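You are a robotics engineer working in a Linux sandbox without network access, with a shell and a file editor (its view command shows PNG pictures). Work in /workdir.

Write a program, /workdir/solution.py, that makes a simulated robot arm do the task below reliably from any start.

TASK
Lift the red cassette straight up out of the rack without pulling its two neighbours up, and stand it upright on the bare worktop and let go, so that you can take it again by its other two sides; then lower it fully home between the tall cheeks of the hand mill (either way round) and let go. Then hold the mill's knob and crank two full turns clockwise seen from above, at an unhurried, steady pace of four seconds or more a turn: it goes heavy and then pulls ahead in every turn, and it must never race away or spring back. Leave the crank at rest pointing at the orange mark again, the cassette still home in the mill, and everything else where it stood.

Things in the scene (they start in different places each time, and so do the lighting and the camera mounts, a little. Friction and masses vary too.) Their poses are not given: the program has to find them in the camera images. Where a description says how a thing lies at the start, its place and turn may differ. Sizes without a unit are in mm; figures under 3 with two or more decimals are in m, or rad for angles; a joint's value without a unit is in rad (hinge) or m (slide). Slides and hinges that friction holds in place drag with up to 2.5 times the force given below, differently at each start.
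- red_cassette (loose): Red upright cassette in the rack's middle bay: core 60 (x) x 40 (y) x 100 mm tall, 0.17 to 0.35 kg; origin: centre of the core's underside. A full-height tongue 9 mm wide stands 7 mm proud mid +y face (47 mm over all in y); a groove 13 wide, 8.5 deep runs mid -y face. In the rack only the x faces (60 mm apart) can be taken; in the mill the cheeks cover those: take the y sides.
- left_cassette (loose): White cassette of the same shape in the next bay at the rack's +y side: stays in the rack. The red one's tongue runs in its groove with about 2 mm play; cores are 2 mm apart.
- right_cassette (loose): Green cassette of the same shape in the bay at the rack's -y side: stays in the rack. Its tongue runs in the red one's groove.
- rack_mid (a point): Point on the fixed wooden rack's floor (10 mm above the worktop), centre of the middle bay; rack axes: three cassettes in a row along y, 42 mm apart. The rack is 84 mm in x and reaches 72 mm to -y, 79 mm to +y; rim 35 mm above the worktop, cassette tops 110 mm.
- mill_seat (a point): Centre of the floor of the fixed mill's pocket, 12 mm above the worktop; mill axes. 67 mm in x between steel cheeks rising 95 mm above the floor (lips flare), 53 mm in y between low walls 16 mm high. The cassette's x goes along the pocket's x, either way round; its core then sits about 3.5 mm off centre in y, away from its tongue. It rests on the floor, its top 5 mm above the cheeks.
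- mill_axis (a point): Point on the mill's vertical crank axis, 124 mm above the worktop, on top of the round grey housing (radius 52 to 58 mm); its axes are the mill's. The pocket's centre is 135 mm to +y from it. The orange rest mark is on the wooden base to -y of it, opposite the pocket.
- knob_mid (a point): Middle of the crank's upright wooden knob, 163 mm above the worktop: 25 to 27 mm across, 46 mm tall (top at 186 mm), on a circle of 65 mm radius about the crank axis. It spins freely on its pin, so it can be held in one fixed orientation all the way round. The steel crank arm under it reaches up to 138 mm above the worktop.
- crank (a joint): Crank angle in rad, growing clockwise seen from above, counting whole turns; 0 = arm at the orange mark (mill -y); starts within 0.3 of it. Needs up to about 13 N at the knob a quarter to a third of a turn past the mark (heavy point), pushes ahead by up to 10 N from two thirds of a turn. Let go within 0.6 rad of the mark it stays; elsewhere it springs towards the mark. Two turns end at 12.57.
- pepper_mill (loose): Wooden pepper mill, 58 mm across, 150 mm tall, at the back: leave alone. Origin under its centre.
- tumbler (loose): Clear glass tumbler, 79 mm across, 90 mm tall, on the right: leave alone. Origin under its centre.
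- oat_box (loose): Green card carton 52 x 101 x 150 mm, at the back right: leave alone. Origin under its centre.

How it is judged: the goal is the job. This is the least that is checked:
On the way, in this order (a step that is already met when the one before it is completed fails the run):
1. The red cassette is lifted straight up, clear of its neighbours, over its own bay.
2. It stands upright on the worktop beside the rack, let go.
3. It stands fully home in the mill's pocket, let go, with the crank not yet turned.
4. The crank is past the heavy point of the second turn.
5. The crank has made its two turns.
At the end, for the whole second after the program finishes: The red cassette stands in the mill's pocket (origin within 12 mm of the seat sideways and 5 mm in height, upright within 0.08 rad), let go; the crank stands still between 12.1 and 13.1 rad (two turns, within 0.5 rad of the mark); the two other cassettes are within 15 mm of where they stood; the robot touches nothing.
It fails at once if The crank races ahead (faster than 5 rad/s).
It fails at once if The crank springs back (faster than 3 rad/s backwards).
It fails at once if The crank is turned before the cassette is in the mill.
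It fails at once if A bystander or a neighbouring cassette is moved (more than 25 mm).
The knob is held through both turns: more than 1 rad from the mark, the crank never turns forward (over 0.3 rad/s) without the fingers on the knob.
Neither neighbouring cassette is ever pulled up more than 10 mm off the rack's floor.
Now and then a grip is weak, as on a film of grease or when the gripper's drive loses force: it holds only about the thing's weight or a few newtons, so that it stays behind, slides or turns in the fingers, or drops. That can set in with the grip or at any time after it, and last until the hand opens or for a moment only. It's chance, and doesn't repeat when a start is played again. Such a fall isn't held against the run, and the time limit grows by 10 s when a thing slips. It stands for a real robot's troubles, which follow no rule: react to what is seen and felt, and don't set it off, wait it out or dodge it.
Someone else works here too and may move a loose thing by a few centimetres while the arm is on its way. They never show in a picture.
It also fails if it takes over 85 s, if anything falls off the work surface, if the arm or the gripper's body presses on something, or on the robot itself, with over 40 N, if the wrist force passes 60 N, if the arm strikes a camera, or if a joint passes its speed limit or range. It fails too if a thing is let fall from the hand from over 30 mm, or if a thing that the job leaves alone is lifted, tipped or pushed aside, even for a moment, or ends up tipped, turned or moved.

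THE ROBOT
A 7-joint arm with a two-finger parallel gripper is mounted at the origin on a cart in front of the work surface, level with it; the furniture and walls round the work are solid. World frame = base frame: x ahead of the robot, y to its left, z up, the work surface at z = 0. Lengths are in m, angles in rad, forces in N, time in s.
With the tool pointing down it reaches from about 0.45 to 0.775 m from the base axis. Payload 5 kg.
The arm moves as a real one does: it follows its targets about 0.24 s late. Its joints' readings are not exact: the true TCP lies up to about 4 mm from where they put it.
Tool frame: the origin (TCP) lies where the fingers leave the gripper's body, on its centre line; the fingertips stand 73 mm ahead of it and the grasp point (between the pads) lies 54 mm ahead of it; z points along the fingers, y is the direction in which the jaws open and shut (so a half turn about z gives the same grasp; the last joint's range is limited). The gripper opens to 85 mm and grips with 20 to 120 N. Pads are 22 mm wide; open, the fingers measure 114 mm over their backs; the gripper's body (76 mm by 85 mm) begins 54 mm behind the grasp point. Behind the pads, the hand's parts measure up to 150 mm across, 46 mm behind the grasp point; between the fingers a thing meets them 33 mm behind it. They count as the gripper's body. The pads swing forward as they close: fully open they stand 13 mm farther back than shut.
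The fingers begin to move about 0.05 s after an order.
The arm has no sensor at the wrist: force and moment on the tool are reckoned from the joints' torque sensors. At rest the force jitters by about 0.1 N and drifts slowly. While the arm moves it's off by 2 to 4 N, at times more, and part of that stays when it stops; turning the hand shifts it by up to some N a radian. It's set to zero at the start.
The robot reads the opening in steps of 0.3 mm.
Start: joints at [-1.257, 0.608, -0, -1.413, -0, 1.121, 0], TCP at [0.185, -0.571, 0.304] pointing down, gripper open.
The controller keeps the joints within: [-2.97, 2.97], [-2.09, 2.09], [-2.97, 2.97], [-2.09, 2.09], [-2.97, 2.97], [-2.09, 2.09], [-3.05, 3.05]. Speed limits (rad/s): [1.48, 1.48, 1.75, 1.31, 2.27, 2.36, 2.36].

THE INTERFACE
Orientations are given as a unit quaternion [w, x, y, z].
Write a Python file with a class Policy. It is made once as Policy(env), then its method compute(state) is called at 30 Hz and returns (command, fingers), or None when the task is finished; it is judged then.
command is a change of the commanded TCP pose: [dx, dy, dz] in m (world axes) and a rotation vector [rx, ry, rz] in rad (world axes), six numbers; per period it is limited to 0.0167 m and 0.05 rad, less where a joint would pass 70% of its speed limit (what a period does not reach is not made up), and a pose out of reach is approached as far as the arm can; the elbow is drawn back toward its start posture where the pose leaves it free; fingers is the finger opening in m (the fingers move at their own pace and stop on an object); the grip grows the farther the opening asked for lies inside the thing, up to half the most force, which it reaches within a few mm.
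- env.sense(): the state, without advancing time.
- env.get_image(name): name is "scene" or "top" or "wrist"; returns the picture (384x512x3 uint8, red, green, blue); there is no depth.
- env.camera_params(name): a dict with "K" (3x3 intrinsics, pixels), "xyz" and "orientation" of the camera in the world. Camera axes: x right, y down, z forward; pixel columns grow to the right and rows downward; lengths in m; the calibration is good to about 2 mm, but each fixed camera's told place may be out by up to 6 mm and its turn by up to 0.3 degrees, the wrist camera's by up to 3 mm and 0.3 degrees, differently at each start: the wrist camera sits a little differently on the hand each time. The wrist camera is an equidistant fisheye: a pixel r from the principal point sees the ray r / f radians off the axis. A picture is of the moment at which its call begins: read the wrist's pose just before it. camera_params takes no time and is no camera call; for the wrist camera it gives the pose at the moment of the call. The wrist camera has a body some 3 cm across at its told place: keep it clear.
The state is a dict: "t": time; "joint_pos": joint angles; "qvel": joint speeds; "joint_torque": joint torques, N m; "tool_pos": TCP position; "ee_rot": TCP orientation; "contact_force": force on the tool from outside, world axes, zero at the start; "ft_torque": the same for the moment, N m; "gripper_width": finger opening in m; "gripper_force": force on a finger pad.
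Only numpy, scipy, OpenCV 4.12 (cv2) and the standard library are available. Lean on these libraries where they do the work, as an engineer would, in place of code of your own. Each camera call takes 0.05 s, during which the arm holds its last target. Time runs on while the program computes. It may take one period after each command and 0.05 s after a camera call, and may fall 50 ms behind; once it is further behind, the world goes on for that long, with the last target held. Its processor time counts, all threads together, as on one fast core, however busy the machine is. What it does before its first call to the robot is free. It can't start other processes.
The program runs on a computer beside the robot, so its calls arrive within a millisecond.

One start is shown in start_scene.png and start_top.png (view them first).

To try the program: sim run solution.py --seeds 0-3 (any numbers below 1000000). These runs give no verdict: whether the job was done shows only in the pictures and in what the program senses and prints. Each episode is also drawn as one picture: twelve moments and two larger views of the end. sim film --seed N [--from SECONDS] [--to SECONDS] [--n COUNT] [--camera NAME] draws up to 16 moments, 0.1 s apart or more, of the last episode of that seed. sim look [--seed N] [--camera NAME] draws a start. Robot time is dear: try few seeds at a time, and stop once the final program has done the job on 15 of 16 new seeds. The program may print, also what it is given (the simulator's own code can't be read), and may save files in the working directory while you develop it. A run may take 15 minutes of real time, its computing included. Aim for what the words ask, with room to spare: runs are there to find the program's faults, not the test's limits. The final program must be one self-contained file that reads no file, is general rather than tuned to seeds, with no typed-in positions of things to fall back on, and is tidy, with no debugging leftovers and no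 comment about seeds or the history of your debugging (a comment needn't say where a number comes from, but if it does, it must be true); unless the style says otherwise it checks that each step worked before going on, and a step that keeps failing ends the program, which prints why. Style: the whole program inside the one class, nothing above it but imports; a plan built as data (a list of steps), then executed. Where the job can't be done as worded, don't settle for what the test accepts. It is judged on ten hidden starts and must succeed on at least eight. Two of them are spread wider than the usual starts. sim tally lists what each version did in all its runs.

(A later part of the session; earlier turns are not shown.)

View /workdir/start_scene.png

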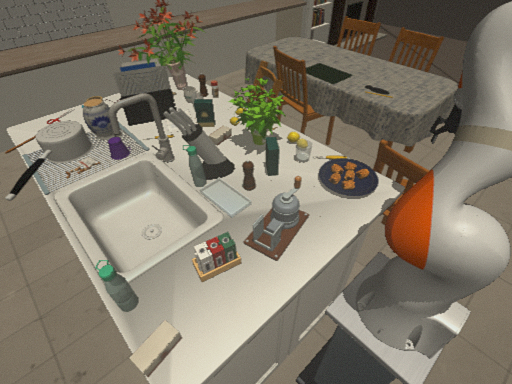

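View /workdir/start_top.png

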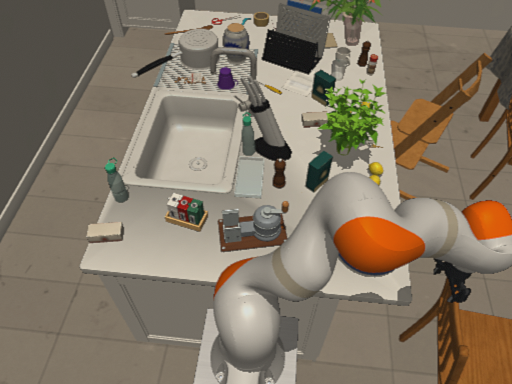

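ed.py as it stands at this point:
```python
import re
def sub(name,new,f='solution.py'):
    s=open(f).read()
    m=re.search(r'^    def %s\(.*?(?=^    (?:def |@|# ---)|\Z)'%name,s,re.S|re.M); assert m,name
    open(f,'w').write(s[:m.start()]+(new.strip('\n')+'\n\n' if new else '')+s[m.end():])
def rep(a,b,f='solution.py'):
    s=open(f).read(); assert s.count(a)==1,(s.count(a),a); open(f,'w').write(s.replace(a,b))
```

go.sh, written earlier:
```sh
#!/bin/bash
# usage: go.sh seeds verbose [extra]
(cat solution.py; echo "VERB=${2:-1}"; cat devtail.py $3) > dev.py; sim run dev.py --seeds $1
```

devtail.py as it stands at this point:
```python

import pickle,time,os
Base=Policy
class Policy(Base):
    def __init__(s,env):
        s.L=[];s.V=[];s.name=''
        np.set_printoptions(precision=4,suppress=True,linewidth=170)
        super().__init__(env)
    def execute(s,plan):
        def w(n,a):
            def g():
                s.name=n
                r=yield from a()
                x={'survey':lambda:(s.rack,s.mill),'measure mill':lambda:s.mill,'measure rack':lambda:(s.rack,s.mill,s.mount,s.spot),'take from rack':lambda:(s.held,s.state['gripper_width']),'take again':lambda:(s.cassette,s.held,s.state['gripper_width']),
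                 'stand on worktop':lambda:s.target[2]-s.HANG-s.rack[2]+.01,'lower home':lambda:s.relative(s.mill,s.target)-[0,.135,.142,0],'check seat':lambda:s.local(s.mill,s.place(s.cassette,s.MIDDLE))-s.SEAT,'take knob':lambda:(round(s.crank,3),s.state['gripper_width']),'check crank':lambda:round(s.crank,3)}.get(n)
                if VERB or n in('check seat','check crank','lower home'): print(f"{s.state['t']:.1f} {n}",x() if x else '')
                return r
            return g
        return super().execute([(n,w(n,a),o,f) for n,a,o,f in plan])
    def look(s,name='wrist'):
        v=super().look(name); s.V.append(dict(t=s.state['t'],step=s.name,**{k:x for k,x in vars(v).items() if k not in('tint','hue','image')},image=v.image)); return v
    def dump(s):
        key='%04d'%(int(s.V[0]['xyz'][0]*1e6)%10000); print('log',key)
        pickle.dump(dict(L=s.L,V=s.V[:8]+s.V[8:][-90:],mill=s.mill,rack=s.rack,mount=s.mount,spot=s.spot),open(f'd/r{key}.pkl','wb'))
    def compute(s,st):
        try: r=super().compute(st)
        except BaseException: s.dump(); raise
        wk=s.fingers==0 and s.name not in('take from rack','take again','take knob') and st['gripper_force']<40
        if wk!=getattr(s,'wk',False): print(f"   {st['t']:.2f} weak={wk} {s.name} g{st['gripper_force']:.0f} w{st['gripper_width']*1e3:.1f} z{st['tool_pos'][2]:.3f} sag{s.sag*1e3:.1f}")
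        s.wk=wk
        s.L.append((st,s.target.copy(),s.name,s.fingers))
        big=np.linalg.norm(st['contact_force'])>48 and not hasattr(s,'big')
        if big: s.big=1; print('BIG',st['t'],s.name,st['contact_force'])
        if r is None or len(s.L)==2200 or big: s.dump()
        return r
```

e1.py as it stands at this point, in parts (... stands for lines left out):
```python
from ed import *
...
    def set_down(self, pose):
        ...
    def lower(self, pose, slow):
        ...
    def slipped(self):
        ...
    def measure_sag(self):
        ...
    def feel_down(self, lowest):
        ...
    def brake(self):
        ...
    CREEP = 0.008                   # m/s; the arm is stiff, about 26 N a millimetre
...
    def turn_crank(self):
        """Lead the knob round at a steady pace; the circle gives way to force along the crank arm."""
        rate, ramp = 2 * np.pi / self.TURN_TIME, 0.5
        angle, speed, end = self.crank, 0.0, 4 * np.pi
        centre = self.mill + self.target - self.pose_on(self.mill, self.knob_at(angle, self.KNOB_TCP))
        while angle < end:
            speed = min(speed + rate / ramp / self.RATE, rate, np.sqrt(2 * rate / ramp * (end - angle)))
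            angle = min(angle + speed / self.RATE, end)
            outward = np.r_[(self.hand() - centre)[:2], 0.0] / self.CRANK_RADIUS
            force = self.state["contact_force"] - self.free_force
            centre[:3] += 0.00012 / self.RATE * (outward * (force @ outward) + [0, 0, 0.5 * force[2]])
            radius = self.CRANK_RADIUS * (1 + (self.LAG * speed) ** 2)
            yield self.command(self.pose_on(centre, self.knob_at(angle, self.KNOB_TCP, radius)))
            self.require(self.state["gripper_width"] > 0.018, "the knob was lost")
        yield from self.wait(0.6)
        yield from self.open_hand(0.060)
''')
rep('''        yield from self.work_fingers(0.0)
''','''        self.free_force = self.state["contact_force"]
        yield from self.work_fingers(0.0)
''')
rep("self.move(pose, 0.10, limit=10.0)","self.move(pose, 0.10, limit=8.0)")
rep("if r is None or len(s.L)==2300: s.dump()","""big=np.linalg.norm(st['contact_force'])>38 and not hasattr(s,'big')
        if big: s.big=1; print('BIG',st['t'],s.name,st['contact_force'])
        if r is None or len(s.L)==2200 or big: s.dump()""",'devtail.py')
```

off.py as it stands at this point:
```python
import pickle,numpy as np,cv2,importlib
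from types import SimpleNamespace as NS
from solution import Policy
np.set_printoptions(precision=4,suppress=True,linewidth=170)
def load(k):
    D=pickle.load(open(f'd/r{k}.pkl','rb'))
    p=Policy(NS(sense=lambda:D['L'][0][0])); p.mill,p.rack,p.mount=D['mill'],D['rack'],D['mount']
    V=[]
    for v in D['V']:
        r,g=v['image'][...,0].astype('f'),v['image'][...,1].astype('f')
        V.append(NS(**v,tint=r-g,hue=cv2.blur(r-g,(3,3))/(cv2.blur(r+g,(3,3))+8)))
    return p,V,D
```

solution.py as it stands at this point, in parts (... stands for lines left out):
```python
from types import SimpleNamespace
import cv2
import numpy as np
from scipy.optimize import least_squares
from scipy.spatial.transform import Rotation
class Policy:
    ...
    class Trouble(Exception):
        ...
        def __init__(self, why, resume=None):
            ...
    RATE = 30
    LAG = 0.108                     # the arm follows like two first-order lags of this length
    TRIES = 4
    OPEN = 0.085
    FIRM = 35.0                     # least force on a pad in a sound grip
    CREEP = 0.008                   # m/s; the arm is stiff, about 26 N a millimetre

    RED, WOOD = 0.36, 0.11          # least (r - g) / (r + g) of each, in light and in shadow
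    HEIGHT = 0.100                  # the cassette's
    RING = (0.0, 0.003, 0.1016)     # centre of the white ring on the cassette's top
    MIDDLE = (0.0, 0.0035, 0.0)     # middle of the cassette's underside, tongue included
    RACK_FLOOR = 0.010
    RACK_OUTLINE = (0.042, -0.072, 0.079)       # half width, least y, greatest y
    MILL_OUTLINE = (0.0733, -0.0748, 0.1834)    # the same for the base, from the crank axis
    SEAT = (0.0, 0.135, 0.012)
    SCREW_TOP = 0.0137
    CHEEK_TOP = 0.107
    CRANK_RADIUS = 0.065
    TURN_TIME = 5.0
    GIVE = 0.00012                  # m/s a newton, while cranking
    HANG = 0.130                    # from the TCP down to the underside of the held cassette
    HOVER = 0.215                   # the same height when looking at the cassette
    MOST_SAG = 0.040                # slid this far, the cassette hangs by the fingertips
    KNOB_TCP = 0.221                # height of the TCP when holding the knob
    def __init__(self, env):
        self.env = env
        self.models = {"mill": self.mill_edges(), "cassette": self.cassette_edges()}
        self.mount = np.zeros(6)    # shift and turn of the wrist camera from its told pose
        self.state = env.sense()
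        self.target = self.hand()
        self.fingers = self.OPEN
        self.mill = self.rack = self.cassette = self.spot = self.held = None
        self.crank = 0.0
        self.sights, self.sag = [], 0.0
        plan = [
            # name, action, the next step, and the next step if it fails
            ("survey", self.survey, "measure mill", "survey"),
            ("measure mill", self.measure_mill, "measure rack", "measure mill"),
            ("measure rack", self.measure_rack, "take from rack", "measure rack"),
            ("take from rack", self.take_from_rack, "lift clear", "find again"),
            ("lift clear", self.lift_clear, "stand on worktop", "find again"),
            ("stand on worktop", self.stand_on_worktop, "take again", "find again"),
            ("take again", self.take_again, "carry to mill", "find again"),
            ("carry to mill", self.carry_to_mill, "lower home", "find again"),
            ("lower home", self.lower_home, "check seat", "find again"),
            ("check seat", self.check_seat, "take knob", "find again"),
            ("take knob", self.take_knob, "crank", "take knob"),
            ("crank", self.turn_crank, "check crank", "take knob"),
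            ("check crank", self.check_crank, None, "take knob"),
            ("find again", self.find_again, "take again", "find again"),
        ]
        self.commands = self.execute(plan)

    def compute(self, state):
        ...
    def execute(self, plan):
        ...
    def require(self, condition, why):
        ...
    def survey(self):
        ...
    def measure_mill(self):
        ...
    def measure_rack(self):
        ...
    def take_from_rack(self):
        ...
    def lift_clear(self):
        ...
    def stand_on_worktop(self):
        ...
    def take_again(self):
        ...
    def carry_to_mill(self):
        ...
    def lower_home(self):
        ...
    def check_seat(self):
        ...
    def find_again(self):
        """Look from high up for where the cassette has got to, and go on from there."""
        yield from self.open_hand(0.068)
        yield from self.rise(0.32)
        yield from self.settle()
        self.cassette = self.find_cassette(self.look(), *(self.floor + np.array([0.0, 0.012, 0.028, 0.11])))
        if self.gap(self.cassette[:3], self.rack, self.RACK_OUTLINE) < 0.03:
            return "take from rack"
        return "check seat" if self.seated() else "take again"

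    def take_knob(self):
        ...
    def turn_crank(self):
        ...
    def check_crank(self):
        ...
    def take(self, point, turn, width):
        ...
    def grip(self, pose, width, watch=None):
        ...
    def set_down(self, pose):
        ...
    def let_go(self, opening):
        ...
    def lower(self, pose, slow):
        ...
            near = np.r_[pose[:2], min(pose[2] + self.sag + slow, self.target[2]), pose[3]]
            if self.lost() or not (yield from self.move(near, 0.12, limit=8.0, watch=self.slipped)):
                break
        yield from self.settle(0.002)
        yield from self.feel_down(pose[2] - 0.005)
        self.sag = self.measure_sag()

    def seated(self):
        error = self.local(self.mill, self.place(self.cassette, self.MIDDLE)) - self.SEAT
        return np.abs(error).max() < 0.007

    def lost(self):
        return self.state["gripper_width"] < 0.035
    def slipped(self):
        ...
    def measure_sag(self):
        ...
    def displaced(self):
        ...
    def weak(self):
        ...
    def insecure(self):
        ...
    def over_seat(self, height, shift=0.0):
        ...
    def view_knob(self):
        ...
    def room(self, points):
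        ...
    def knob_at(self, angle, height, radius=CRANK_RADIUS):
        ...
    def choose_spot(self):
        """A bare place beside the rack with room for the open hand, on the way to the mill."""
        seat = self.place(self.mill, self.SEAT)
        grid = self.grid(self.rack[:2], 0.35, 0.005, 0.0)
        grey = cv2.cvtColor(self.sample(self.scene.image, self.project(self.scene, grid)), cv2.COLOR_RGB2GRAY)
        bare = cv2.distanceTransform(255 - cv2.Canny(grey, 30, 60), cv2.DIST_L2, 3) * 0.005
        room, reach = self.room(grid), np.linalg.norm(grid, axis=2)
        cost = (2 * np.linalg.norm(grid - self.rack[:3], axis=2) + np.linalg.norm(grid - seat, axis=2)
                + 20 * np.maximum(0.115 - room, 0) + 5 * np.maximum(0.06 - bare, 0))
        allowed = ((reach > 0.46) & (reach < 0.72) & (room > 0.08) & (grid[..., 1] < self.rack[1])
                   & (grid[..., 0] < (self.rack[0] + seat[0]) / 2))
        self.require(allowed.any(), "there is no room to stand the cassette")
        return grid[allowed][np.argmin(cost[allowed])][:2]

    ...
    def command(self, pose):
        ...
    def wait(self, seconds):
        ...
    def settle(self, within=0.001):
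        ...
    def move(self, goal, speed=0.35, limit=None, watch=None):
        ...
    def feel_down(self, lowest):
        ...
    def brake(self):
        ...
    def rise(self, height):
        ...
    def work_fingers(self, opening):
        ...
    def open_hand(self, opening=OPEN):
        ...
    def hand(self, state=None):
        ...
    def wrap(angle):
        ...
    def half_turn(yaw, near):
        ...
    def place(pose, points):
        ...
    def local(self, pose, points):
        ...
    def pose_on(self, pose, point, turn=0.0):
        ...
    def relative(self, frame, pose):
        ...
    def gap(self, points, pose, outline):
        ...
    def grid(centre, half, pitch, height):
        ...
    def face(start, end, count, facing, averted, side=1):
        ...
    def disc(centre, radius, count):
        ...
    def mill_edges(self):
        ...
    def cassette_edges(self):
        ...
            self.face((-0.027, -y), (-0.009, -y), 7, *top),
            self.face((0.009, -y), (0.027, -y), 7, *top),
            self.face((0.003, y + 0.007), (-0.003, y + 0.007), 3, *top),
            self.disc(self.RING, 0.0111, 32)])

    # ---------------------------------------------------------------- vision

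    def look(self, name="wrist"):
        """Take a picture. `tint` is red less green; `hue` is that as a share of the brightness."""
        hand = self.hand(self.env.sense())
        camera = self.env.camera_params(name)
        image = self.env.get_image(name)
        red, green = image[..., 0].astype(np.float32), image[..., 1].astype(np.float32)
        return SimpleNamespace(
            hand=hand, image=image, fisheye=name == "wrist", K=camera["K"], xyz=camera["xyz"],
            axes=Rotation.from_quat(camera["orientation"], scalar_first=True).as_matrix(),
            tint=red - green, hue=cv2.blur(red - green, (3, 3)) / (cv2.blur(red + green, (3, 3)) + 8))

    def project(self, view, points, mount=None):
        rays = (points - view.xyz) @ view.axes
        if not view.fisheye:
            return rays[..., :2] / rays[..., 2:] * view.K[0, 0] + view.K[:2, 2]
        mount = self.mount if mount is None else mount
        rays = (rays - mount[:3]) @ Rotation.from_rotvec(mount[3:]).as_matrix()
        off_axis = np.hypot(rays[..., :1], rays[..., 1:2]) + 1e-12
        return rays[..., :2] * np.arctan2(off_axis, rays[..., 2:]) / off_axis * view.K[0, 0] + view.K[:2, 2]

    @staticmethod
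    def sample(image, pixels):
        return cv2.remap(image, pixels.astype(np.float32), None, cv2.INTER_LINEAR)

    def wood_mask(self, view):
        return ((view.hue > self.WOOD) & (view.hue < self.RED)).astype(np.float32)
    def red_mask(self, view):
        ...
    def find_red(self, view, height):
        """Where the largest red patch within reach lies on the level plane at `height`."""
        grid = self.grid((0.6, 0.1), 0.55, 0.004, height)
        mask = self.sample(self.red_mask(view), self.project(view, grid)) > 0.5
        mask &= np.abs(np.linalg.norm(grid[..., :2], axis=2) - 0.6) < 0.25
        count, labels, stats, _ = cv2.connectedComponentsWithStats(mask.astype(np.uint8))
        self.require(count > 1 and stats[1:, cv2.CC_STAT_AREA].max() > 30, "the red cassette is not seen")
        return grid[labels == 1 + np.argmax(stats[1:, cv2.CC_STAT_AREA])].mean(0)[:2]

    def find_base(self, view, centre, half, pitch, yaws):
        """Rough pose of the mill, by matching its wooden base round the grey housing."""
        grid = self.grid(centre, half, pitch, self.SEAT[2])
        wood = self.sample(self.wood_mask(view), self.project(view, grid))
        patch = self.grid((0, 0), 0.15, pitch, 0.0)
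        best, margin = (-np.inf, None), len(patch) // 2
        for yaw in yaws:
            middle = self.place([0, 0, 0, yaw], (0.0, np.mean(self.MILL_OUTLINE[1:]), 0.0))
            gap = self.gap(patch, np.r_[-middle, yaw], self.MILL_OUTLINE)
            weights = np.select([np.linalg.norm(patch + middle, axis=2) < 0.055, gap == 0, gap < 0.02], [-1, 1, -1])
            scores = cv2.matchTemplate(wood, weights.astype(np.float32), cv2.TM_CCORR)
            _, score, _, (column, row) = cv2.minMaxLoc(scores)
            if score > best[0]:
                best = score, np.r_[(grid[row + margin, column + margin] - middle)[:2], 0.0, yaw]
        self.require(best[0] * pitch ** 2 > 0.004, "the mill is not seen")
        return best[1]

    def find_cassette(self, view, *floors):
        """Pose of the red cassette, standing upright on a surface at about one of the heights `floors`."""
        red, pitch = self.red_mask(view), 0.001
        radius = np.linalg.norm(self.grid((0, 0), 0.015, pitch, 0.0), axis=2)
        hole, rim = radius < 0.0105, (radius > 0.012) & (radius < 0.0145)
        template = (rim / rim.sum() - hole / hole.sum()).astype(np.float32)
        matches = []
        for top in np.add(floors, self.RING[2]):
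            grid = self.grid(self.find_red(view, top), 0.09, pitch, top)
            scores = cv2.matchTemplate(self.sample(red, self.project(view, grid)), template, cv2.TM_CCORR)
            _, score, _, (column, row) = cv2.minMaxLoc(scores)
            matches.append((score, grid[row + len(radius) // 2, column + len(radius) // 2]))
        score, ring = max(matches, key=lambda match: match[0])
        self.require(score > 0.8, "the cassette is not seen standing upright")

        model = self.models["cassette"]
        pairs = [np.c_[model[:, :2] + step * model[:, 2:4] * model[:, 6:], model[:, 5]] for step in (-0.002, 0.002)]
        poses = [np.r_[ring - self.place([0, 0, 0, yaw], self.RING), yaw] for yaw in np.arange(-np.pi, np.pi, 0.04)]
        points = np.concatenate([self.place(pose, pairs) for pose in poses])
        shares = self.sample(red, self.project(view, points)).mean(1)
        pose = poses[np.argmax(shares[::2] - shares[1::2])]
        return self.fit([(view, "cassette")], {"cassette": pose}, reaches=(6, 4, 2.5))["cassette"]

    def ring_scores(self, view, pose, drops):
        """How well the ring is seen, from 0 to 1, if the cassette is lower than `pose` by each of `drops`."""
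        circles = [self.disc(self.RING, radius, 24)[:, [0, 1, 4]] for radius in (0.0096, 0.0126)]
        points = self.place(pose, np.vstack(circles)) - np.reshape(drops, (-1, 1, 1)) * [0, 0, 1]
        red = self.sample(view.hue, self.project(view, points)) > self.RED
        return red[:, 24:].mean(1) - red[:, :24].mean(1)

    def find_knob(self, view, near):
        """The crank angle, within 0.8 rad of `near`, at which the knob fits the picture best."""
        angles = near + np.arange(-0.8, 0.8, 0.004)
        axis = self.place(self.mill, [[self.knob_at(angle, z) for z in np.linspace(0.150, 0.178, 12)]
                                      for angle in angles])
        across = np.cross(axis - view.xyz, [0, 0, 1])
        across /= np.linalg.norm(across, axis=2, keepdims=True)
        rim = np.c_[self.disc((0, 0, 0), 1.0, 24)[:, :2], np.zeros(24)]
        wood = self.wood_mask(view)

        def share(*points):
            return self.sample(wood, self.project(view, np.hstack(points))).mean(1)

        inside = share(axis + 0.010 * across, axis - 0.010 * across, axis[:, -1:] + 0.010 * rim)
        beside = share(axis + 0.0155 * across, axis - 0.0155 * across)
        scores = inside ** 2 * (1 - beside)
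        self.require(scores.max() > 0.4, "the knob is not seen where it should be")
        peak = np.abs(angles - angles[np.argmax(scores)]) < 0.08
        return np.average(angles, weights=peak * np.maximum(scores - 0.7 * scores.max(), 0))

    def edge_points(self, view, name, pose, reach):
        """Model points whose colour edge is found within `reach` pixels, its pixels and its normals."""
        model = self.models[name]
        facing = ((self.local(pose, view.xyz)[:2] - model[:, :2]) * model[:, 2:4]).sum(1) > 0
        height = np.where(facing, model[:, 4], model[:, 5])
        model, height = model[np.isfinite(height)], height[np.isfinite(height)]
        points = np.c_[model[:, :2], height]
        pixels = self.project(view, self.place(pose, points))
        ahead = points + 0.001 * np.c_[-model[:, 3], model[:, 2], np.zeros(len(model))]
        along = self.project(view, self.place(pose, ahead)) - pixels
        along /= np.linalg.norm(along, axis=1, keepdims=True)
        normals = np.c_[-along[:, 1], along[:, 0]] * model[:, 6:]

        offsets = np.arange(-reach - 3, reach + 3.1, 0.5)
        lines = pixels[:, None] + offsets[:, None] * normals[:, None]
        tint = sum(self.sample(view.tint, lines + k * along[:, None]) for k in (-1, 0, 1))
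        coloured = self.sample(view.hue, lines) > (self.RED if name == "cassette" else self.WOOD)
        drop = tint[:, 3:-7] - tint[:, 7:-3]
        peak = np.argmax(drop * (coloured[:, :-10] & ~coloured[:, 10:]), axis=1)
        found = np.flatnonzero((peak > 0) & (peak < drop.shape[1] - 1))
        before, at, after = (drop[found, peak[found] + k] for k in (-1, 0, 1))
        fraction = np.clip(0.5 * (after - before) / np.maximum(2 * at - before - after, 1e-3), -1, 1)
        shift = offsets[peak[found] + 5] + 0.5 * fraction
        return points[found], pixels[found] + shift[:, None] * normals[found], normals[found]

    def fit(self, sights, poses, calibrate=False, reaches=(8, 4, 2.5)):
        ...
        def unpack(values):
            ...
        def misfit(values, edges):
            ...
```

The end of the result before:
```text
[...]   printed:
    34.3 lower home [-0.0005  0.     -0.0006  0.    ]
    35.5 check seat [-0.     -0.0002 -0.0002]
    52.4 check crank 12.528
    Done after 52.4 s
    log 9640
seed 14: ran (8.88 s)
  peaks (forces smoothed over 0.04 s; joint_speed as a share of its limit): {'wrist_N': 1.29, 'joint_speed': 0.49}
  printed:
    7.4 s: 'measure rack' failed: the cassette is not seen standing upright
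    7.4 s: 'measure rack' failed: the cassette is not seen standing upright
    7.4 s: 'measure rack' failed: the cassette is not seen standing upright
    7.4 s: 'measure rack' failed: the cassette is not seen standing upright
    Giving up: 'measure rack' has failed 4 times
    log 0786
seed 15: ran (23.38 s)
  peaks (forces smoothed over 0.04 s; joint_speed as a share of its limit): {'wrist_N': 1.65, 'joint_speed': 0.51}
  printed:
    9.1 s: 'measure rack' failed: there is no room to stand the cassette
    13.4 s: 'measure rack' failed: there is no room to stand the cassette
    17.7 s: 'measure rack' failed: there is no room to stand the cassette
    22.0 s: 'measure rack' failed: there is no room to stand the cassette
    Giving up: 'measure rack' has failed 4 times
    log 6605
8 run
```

```bash
cd /workdir; python3 -c "
from off import *
o=[]
for k in('0313','1722','0786','6605'):
    p,V,D=load(k); print(k,p.mill,p.rack,p.mount)
    ims=[v.image[...,::-1].copy() for v in V[:5]]
    for v,im in zip(V[1:3],ims[1:3]):
        m=p.models['mill'];
        for u in p.project(v,p.place(p.mill,np.c_[m[:,:2],0*m[:,0]+.012])): cv2.circle(im,tuple(u.astype(int)),1,(0,255,255))
    o.append(np.hstack(ims))
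cv2.imwrite('m.png',cv2.resize(np.vstack(o),None,fx=.8,fy=.8))"
```

View /workdir/m.png

```text
0313 [ 0.4656 -0.0658 -0.0009  0.2215] [ 0.4489  0.3269  0.0086 -0.1006] [-0.0001  0.0004  0.      0.0013 -0.0014 -0.0004]
1722 [ 0.4811 -0.1028 -0.0012  0.2106] [0.4434 0.3233 0.009  0.2867] [0. 0. 0. 0. 0. 0.]
0786 [ 0.5931 -0.1699 -0.0005  0.2773] [0.4462 0.2825 0.01   0.    ] [0. 0. 0. 0. 0. 0.]
6605 [ 0.5374 -0.0904  0.0008 -0.3707] [ 0.4471  0.2307  0.0099 -0.1178] [ 0.0012  0.0017  0.0002  0.0032  0.0023 -0.0002]
```

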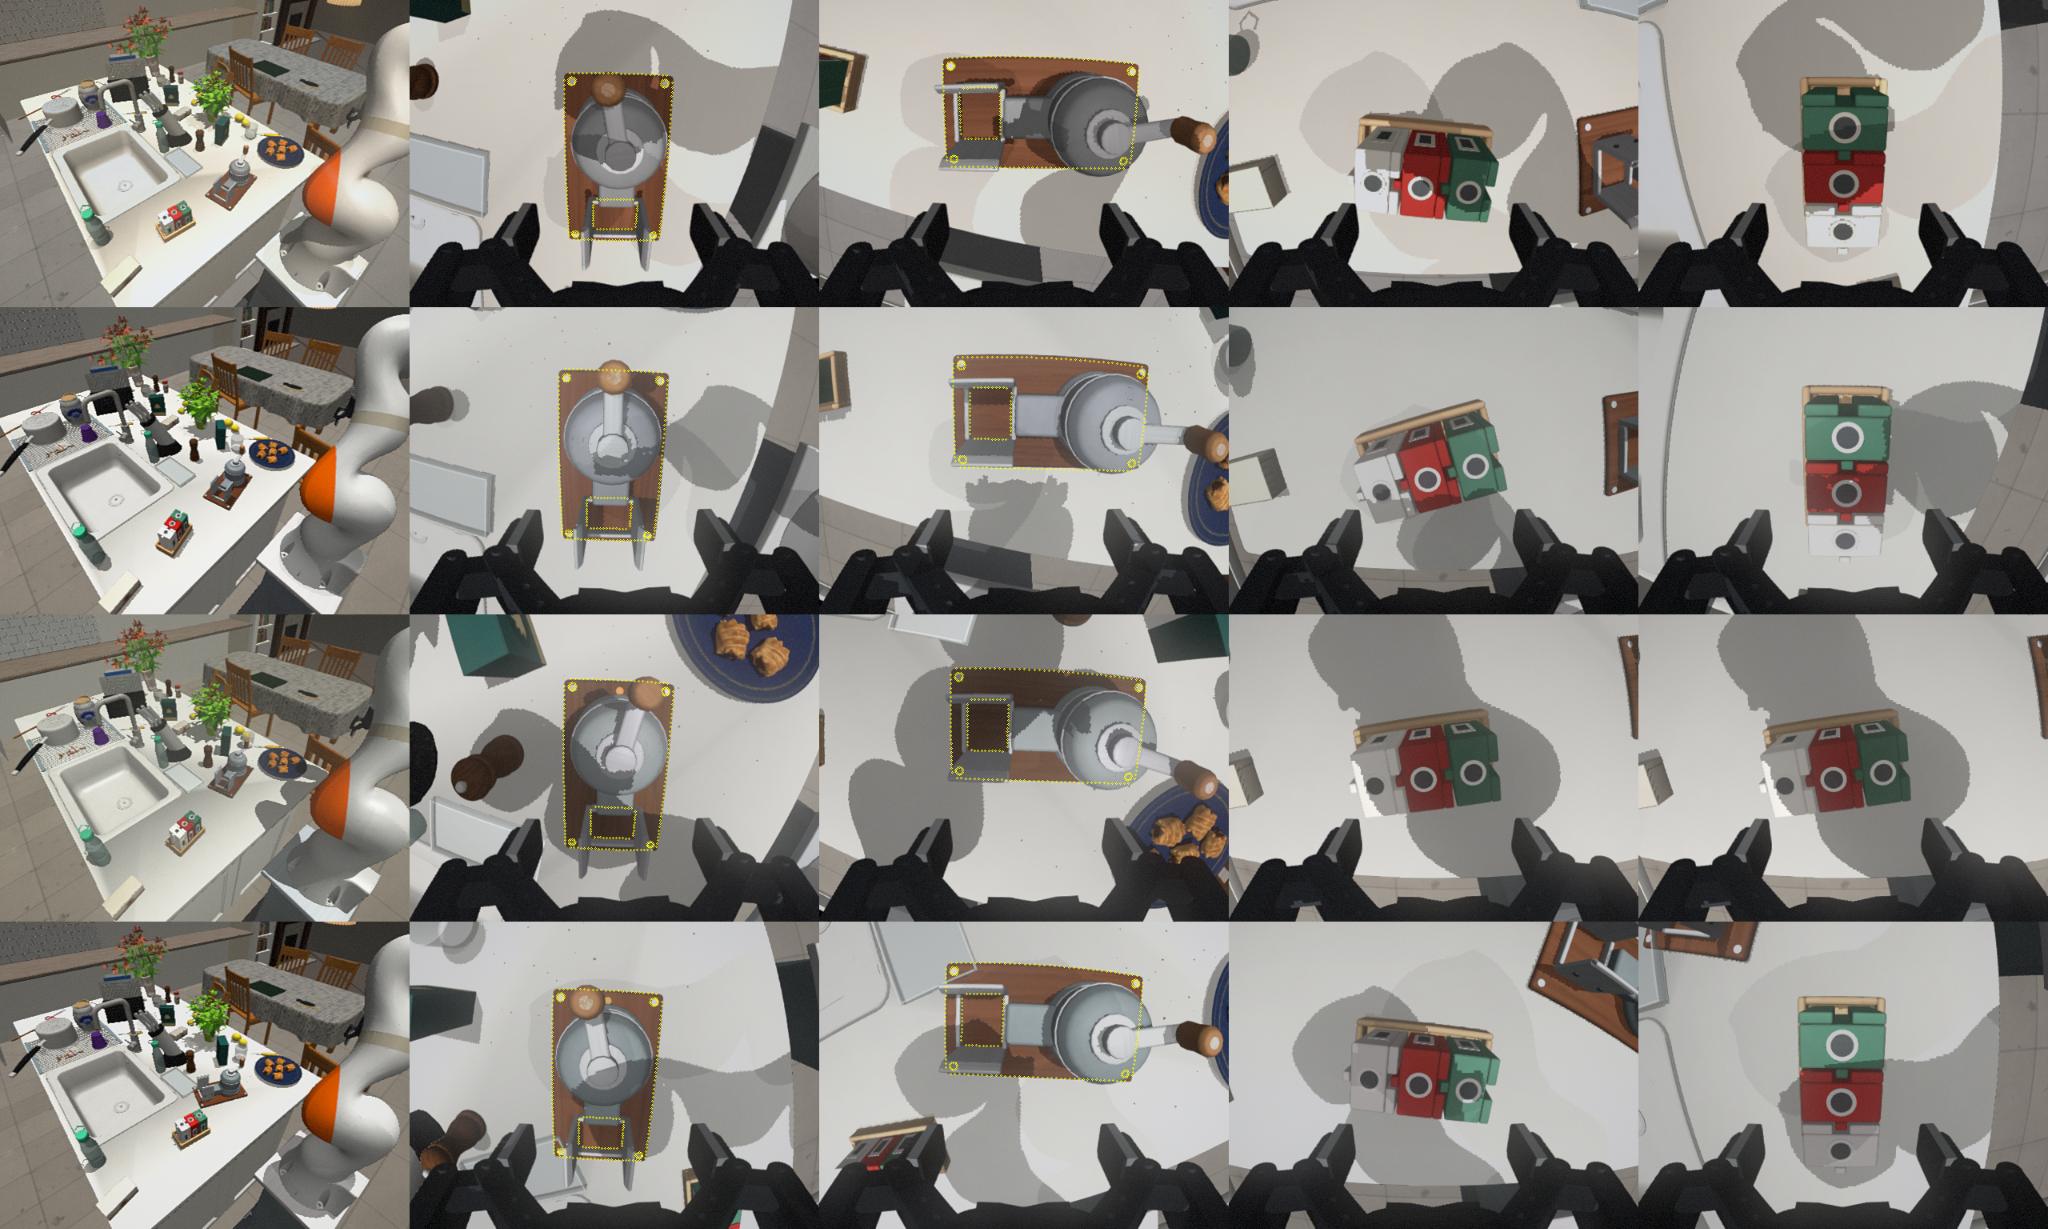

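```bash
cd /workdir; python3 -c "
from off import *
import glob
for f in sorted(glob.glob('d/r*')):
    p,V,D=load(f[3:7]); print(f)
    def stat(v,P,n):
        c=p.sample(cv2.blur(v.image.astype('f'),(3,3)),p.project(v,P)[None])[0]; r,g,b=c.T
        print('  ',n,v.step[:12],np.median(c,0).round(),'hue',np.percentile((r-g)/(r+g+8),[5,50,95]).round(2),'yel',np.percentile((g-b)/np.maximum(r-g,1),[5,50,95]).round(2),'black',np.percentile(v.image.min(2),1))
    X=np.array([[x,y,.1] for x in(-.024,-.018,.018,.024) for y in(-.012,-.005,0,.006,.012)])
    if f[3:7]!='0786': stat(V[4],p.place(p.rack,X),'red')
    else: stat(V[4],p.place(np.array([.440,.283,.01,.15]),X),'red')
    X=np.array([[.064,y,.012] for y in np.arange(-.04,.16,.01)]);stat(V[2],p.place(p.mill,X),'wood')
    X=np.array([[x,y,.0] for y in np.arange(-.04,.16,.02) for x in(-.1,-.13)]);stat(V[2],p.place(p.mill,X),'top')
    h=[v for v in V if v.step=='lower home']
    if h: r=cv2.blur(h[-1].image.astype('f'),(3,3))[280,250];print('   inhand',r,(r[0]-r[1])/(r[0]+r[1]+8))
"
```

```text
d/r0313.pkl
   red measure rack [104.  28.  26.] hue [0.5  0.54 0.55] yel [0.02 0.04 0.05] black 4.0
   wood measure mill [132.  84.  59.] hue [0.21 0.22 0.22] yel [0.48 0.5  0.53] black 5.0
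   top measure mill [157. 152. 145.] hue [-0.    0.02  0.02] yel [1.2  1.54 7.88] black 5.0
d/r0786.pkl
   red measure rack [102.  51.  49.] hue [0.01 0.31 0.41] yel [0.04 0.05 1.49] black 20.0
   wood measure mill [68. 56. 48.] hue [0.06 0.1  0.12] yel [0.51 0.61 0.69] black 19.0
   top measure mill [200. 198. 195.] hue [0.   0.   0.01] yel [1.35 1.79 2.69] black 19.0
d/r1468.pkl
   red measure rack [124.  35.  33.] hue [0.52 0.53 0.54] yel [0.02 0.02 0.04] black 6.0
   wood measure mill [113.  78.  56.] hue [0.17 0.17 0.18] yel [0.62 0.65 0.67] black 7.0
   top measure mill [179. 181. 179.] hue [-0.01 -0.   -0.  ] yel [0.58 1.14 1.54] black 7.0
   inhand [130.5556  38.5556  36.7778] 0.5194479
d/r1722.pkl
   red measure rack [109.  59.  56.] hue [0.22 0.32 0.37] yel [0.04 0.05 0.08] black 9.0
   wood measure mill [125.  91.  76.] hue [0.14 0.15 0.16] yel [0.43 0.45 0.48] black 14.0
   top measure mill [156. 155. 152.] hue [0. 0. 0.] yel [2.32 3.15 3.6 ] black 14.0
d/r2020.pkl
   red measure rack [113.  33.  31.] hue [0.5  0.51 0.52] yel [0.03 0.04 0.05] black 19.0
   wood measure mill [110.  71.  51.] hue [0.2  0.2  0.21] yel [0.5  0.53 0.56] black 19.0
   top measure mill [207. 205. 198.] hue [0.   0.   0.01] yel [2.45 3.5  5.06] black 19.0
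   inhand [118.8889  37.6667  33.8889] 0.49358535
d/r2488.pkl
   red measure rack [163.  50.  47.] hue [0.51 0.52 0.53] yel [0.02 0.03 0.04] black 8.0
   wood measure mill [103.  69.  49.] hue [0.19 0.19 0.19] yel [0.56 0.58 0.62] black 13.0
   top measure mill [202. 200. 198.] hue [0.   0.01 0.01] yel [0.64 0.9  1.29] black 13.0
   inhand [179.6667  57.1111  53.3333] 0.50068086
d/r6605.pkl
   red measure rack [119.  46.  44.] hue [0.33 0.41 0.44] yel [0.02 0.03 0.06] black 14.0
   wood measure mill [125.  86.  67.] hue [0.15 0.17 0.18] yel [0.47 0.5  0.53] black 21.0
   top measure mill [207. 206. 203.] hue [0. 0. 0.] yel [2.21 2.78 3.28] black 21.0
d/r9640.pkl
   red measure rack [116.  47.  45.] hue [0.32 0.38 0.43] yel [0.03 0.04 0.05] black 20.0
   wood measure mill [132.  98.  76.] hue [0.03 0.16 0.16] yel [0.45 0.52 0.86] black 20.0
   top measure mill [136. 137. 134.] hue [-0.01 -0.    0.  ] yel [1.18 2.12 2.63] black 20.0
   inhand [120.8889  38.8889  34.8889] 0.48874176
```

```bash
cd /workdir; cat > e4.py <<'E'
from ed import *
sub('wood_mask','');sub('red_mask','')
sub('look','''
    def look(self, name="wrist"):
        hand = self.hand(self.env.sense())
        camera = self.env.camera_params(name)
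        image = self.env.get_image(name)
        return SimpleNamespace(
            hand=hand, image=image, fisheye=name == "wrist", K=camera["K"], xyz=camera["xyz"],
            axes=Rotation.from_quat(camera["orientation"], scalar_first=True).as_matrix(), **self.colours(image))

    @staticmethod
    def colours(image):
        """Red less green, and masks of red and of wood that hold in shadow, haze and tinted light."""
        pixels = image[::8, ::8].reshape(-1, 3) + 1.0
        bright = pixels[pixels[:, 1] >= np.percentile(pixels[:, 1], 60)]
        gains = np.median(bright[:, 1:2] / bright, axis=0)
        red, green, blue = (plane * np.float32(gain) for plane, gain in zip(cv2.split(image), gains))
        warm, yellow, light = (cv2.blur(plane, (3, 3)) for plane in (red - green, green - blue, red + green))
        is_red = (warm > 0.14 * light + 5) & (np.abs(yellow) < 0.27 * warm)
        is_wood = (warm > 0.04 * light + 2.5) & (yellow > 0.2 * warm)
        return dict(tint=red - green, red=is_red.astype(np.float32), wood=is_wood.astype(np.float32))
''')
s=open('solution.py').read()
s=s.replace("self.red_mask(view)","view.red").replace("self.wood_mask(view)","view.wood")
open('solution.py','w').write(s)
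rep("    RED, WOOD = 0.36, 0.11          # least (r - g) / (r + g) of each, in light and in shadow\n","")
rep("self.sample(view.hue, self.project(view, points)) > self.RED","self.sample(view.red, self.project(view, points))")
rep('''self.sample(view.hue, lines) > (self.RED if name == "cassette" else self.WOOD)''','''self.sample(view.red if name == "cassette" else view.wood, lines) > 0.5''')
rep("red, pitch = view.red, 0.001","pitch = 0.001")
rep("self.sample(red, self.project(view, grid))","self.sample(view.red, self.project(view, grid))")
rep("shares = self.sample(red,","shares = self.sample(view.red,")
rep("        wood = view.wood\n","")
rep("return self.sample(wood,","return self.sample(view.wood,")
rep('''        allowed = ((reach > 0.46) & (reach < 0.72) & (room > 0.08) & (grid[..., 1] < self.rack[1])
                   & (grid[..., 0] < (self.rack[0] + seat[0]) / 2))''','''        allowed = ((reach > 0.45) & (reach < 0.72) & (room > 0.065)
                   & np.all((grid[..., :2] > self.WORK_ZONE[0]) & (grid[..., :2] < self.WORK_ZONE[1]), axis=2))''')
rep("    HANG = ","    WORK_ZONE = ((0.32, -0.10), (0.59, 0.44))   # corners of the area in which the cassette may be stood\n    HANG = ")
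rep("    SEAT = ","    MILL_BODY = (0.058, -0.058, 0.168)          # and for the housing and the cheeks\n    SEAT = ")
rep('''        if self.gap(self.cassette[:3], self.rack, self.RACK_OUTLINE) < 0.03:
            return "take from rack"
        return "check seat" if self.seated() else "take again"
''','''        if self.seated(0.02):
            return "check seat" if self.seated() else "take again"
        fingers = self.place(self.cassette, [(x, y, 0.0) for x in (-0.015, 0.015) for y in (-0.062, 0.0, 0.068)])
        free = min(self.gap(fingers, self.rack, self.RACK_OUTLINE).min(),
                   self.gap(fingers, self.mill, self.MILL_BODY).min())
        return "take again" if free > 0.004 else "take from rack"
''')
rep("def seated(self):","def seated(self, within=0.007):")
rep("np.abs(error).max() < 0.007","np.abs(error).max() < within")
rep("('tint','hue','image')","('tint','red','wood','image')",'devtail.py')
rep("V.append(NS(**v,tint=r-g,hue=cv2.blur(r-g,(3,3))/(cv2.blur(r+g,(3,3))+8)))","V.append(NS(**v,**p.colours(v['image'])))",'off.py')
E
python3 e4.py; cat > t3.py <<'E'
from off import *
import glob,time
o=[]
for f in sorted(glob.glob('d/r*')):
    p,V,D=load(f[3:7]); p.mount=np.zeros(6)
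    t=time.time();p.colours(V[0].image);t=time.time()-t
    r=p.find_red(V[0],.08); m=p.find_base(V[0],(0.6, 0.0), 0.42, 0.005, np.arange(-1.2, 1.2, 0.08))
    m2=p.find_base(V[2],m[:2],.27,.0025,m[3]+np.arange(-.3,.3,.025))
    S=[(V[1],'mill'),(V[2],'mill')];m3=p.fit(S,{'mill':m2})['mill']
    sc=sum(np.sum(p.edge_points(v,'mill',m3,4)[0][:,2]==p.SCREW_TOP) for v in V[1:3])
    c=p.find_cassette(V[3],.01); S+=[(V[3],'cassette'),(V[4],'cassette')]
    P=p.fit(S,{'mill':m3,'cassette':c},True);p.mill,p.rack=P['mill'],P['cassette'];p.scene=V[0];sp=p.choose_spot()
    print(f,round(t,4),r-c[:2],m-m3,m2-m3,sc,[len(p.edge_points(v,n,P[n],2.5)[0]) for v,n in S],'ring',p.ring_scores(V[4],p.rack,[0]),'\n    ',p.rack,p.mill,sp,p.room(np.r_[sp,0]).round(3),[round(p.find_knob(v,0),3) for v in V if v.step in('take knob','check crank')])
    o.append(np.hstack([np.where(v.red[...,None]>0,[0,0,255],np.where(v.wood[...,None]>0,[0,255,255],v.image[...,::-1]//2)).astype('u1') for v in V[:5]+V[-1:]]))
cv2.imwrite('m.png',cv2.resize(np.vstack(o),None,fx=.6,fy=.6,interpolation=cv2.INTER_AREA))
rng=np.random.default_rng(0);R=[]
p.scene.image=p.scene.image*0
for i in range(400):
    p.rack=np.array([rng.uniform(.38,.6),rng.uniform(.2,.48),.01,rng.uniform(-.5,.5)]);p.mill=np.array([rng.uniform(.45,.67),rng.uniform(-.22,-.03),0,rng.uniform(-.55,.55)])
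    try: sp=p.choose_spot();R.append((p.room(np.r_[sp,0]),np.linalg.norm(sp-p.rack[:2])))
    except Exception: print('none',p.rack,p.mill)
print(np.percentile(R,[0,5,50,95,100],axis=0))
E
python3 t3.py
```

View /workdir/m.png

```text
d/r0313.pkl 0.0024 [ 0.0114 -0.0019] [0.0076 0.0084 0.0005 0.0193] [ 0.0017  0.0004  0.0005 -0.0057] 68 [197, 138, 77, 77] ring [1.] 
     [ 0.4488  0.3271  0.0088 -0.0982] [ 0.4656 -0.0658 -0.0007  0.2219] [0.5888 0.1821] 0.116 []
d/r0786.pkl 0.0028 [0.0113 0.001 ] [-0.0013  0.018  -0.      0.0402] [ 0.0007  0.0006 -0.     -0.0098] 65 [194, 138, 77, 77] ring [1.] 
     [0.448  0.2879 0.0089 0.143 ] [ 0.5938 -0.1686  0.0002  0.2812] [0.488  0.1029] 0.117 []
d/r1468.pkl 0.002 [0.0003 0.002 ] [ 0.0006  0.0043 -0.      0.0262] [ 0.0014 -0.0006 -0.      0.0012] 67 [191, 139, 63, 77] ring [1.] 
     [ 0.4168  0.3704  0.0099 -0.2786] [ 0.4715 -0.1362  0.0006 -0.2642] [0.4518 0.1754] 0.115 [np.float64(0.114), np.float64(-0.047)]
d/r1722.pkl 0.0016 [-0.0006  0.002 ] [-0.0028  0.0152  0.0006  0.0254] [0.0038 0.0022 0.0006 0.0004] 63 [192, 137, 63, 77] ring [1.] 
     [0.4414 0.3253 0.0091 0.2867] [ 0.4827 -0.1003 -0.0002  0.215 ] [0.5764 0.1803] 0.115 []
d/r2020.pkl 0.0017 [ 0.007  -0.0005] [0.0028 0.008  0.0025 0.0451] [-0.0003  0.0009  0.0025 -0.0049] 60 [190, 136, 63, 77] ring [1.] 
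     [0.5516 0.4213 0.0069 0.2339] [ 0.5634 -0.1314 -0.0026 -0.2861] [0.5866 0.2363] 0.116 [np.float64(0.166), np.float64(-0.039)]
d/r2488.pkl 0.0017 [-0.0035  0.0037] [-0.0007  0.0061  0.0001  0.0668] [ 0.0009 -0.0015  0.0001 -0.0082] 69 [197, 143, 77, 77] ring [1.] 
     [ 0.3778  0.3201  0.0077 -0.2668] [ 0.5262 -0.148  -0.0017 -0.3843] [0.4978 0.1801] 0.115 [np.float64(-0.222), np.float64(-0.052)]
d/r6605.pkl 0.0024 [-0.0033 -0.0039] [-0.0063  0.0082 -0.      0.0502] [-0.001   0.     -0.      0.0002] 67 [190, 142, 77, 77] ring [1.] 
     [ 0.4471  0.2308  0.0098 -0.1146] [ 0.5374 -0.0904  0.0006 -0.3702] [0.5871 0.3808] 0.117 []
d/r9640.pkl 0.0017 [-0.001   0.0049] [ 0.0028  0.0103 -0.0004  0.0397] [ 0.0054 -0.0006 -0.0004  0.0147] 57 [188, 133, 60, 77] ring [1.] 
     [ 0.4416  0.2908  0.0097 -0.3599] [ 0.5571 -0.0671  0.0006 -0.199 ] [0.5866 0.2208] 0.115 [np.float64(0.088), np.float64(-0.048)]
[[0.103  0.1551]
 [0.1148 0.1603]
 [0.1157 0.1901]
 [0.118  0.1991]
 [0.1197 0.2026]]
```

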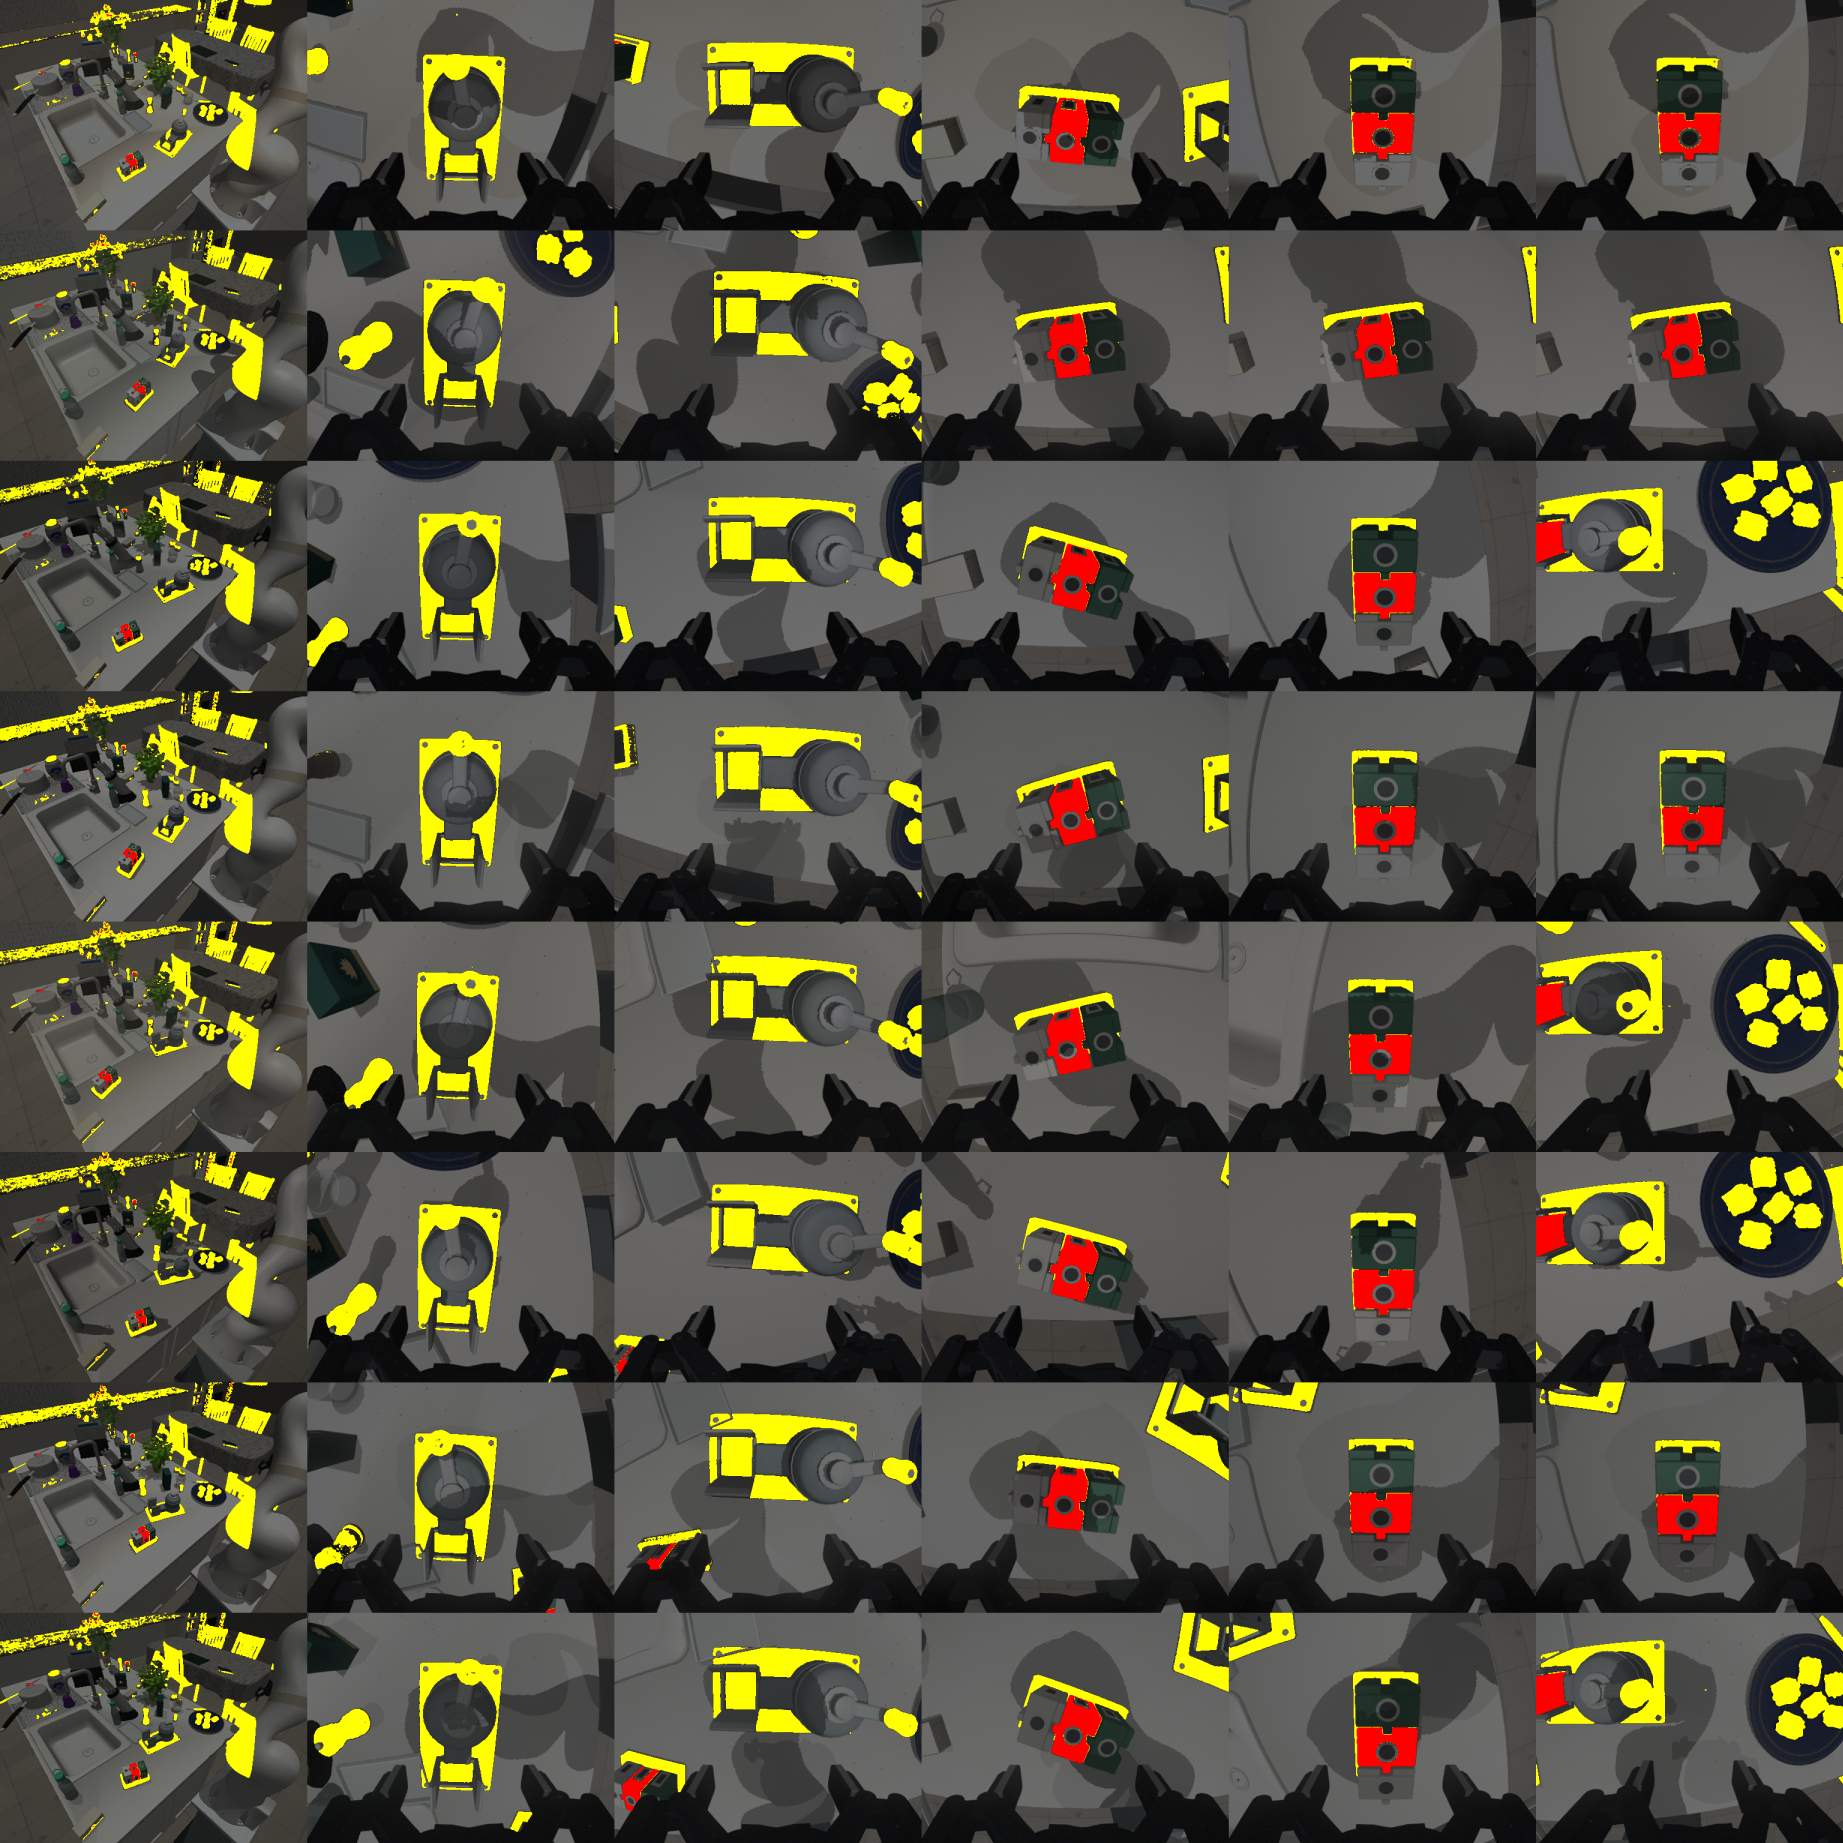

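```bash
cd /workdir; cat > e5.py <<'E'
from ed import *
rep("(warm > 0.04 * light + 2.5) & (yellow","(warm > 0.04 * light + 2.5) & (warm < 0.36 * light) & (yellow")
rep("(0.59, 0.44)","(0.58, 0.44)")
E
python3 e5.py; rm d/r*; for s in 8-9 14-15; do ./go.sh $s 0 | grep -v drawn; done
```

```text
seed 8: ran (54.15 s)
  peaks (forces smoothed over 0.04 s; joint_speed as a share of its limit): {'wrist_N': 26.25, 'joint_speed': 0.5}
  printed:
    34.4 lower home [-0.0007  0.     -0.0009  0.    ]
    35.5 check seat [ 0.     -0.0002  0.0001]
    52.8 check crank 12.516
    Done after 52.8 s
    log 0313
seed 9: ran (54.23 s, 0.08 s of it while the program computed)
  peaks (forces smoothed over 0.04 s; joint_speed as a share of its limit): {'wrist_N': 23.56, 'joint_speed': 0.5}
  printed:
    34.6 lower home [-0.0003  0.     -0.0004  0.    ]
    35.7 check seat [ 0.     -0.0002 -0.0003]
    52.8 check crank 12.521
    Done after 52.8 s
    log 1722
2 run
seed 14: ran (58.75 s, 0.12 s of it while the program computed)
  peaks (forces smoothed over 0.04 s; joint_speed as a share of its limit): {'wrist_N': 23.73, 'joint_speed': 0.5}
  printed:
       12.30 weak=True lift clear g27 w59.8 z0.140 sag0.0
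       13.15 weak=False lift clear g20 w59.8 z0.136 sag-3.7
    13.6 s: 'lift clear' failed: the grip on the cassette failed
    39.3 lower home [-0.0004  0.     -0.0004  0.    ]
    40.5 check seat [-0.0002 -0.0002 -0.0003]
    57.3 check crank 12.518
    Done after 57.3 s
    log 0786
seed 15: ran (56.08 s)
  peaks (forces smoothed over 0.04 s; joint_speed as a share of its limit): {'wrist_N': 15.19, 'joint_speed': 0.52}
  printed:
    36.3 lower home [-0.0007  0.     -0.0008  0.    ]
    37.5 check seat [ 0.     -0.0002 -0.0001]
    54.7 check crank 12.531
    Done after 54.7 s
    log 6605
2 run
```

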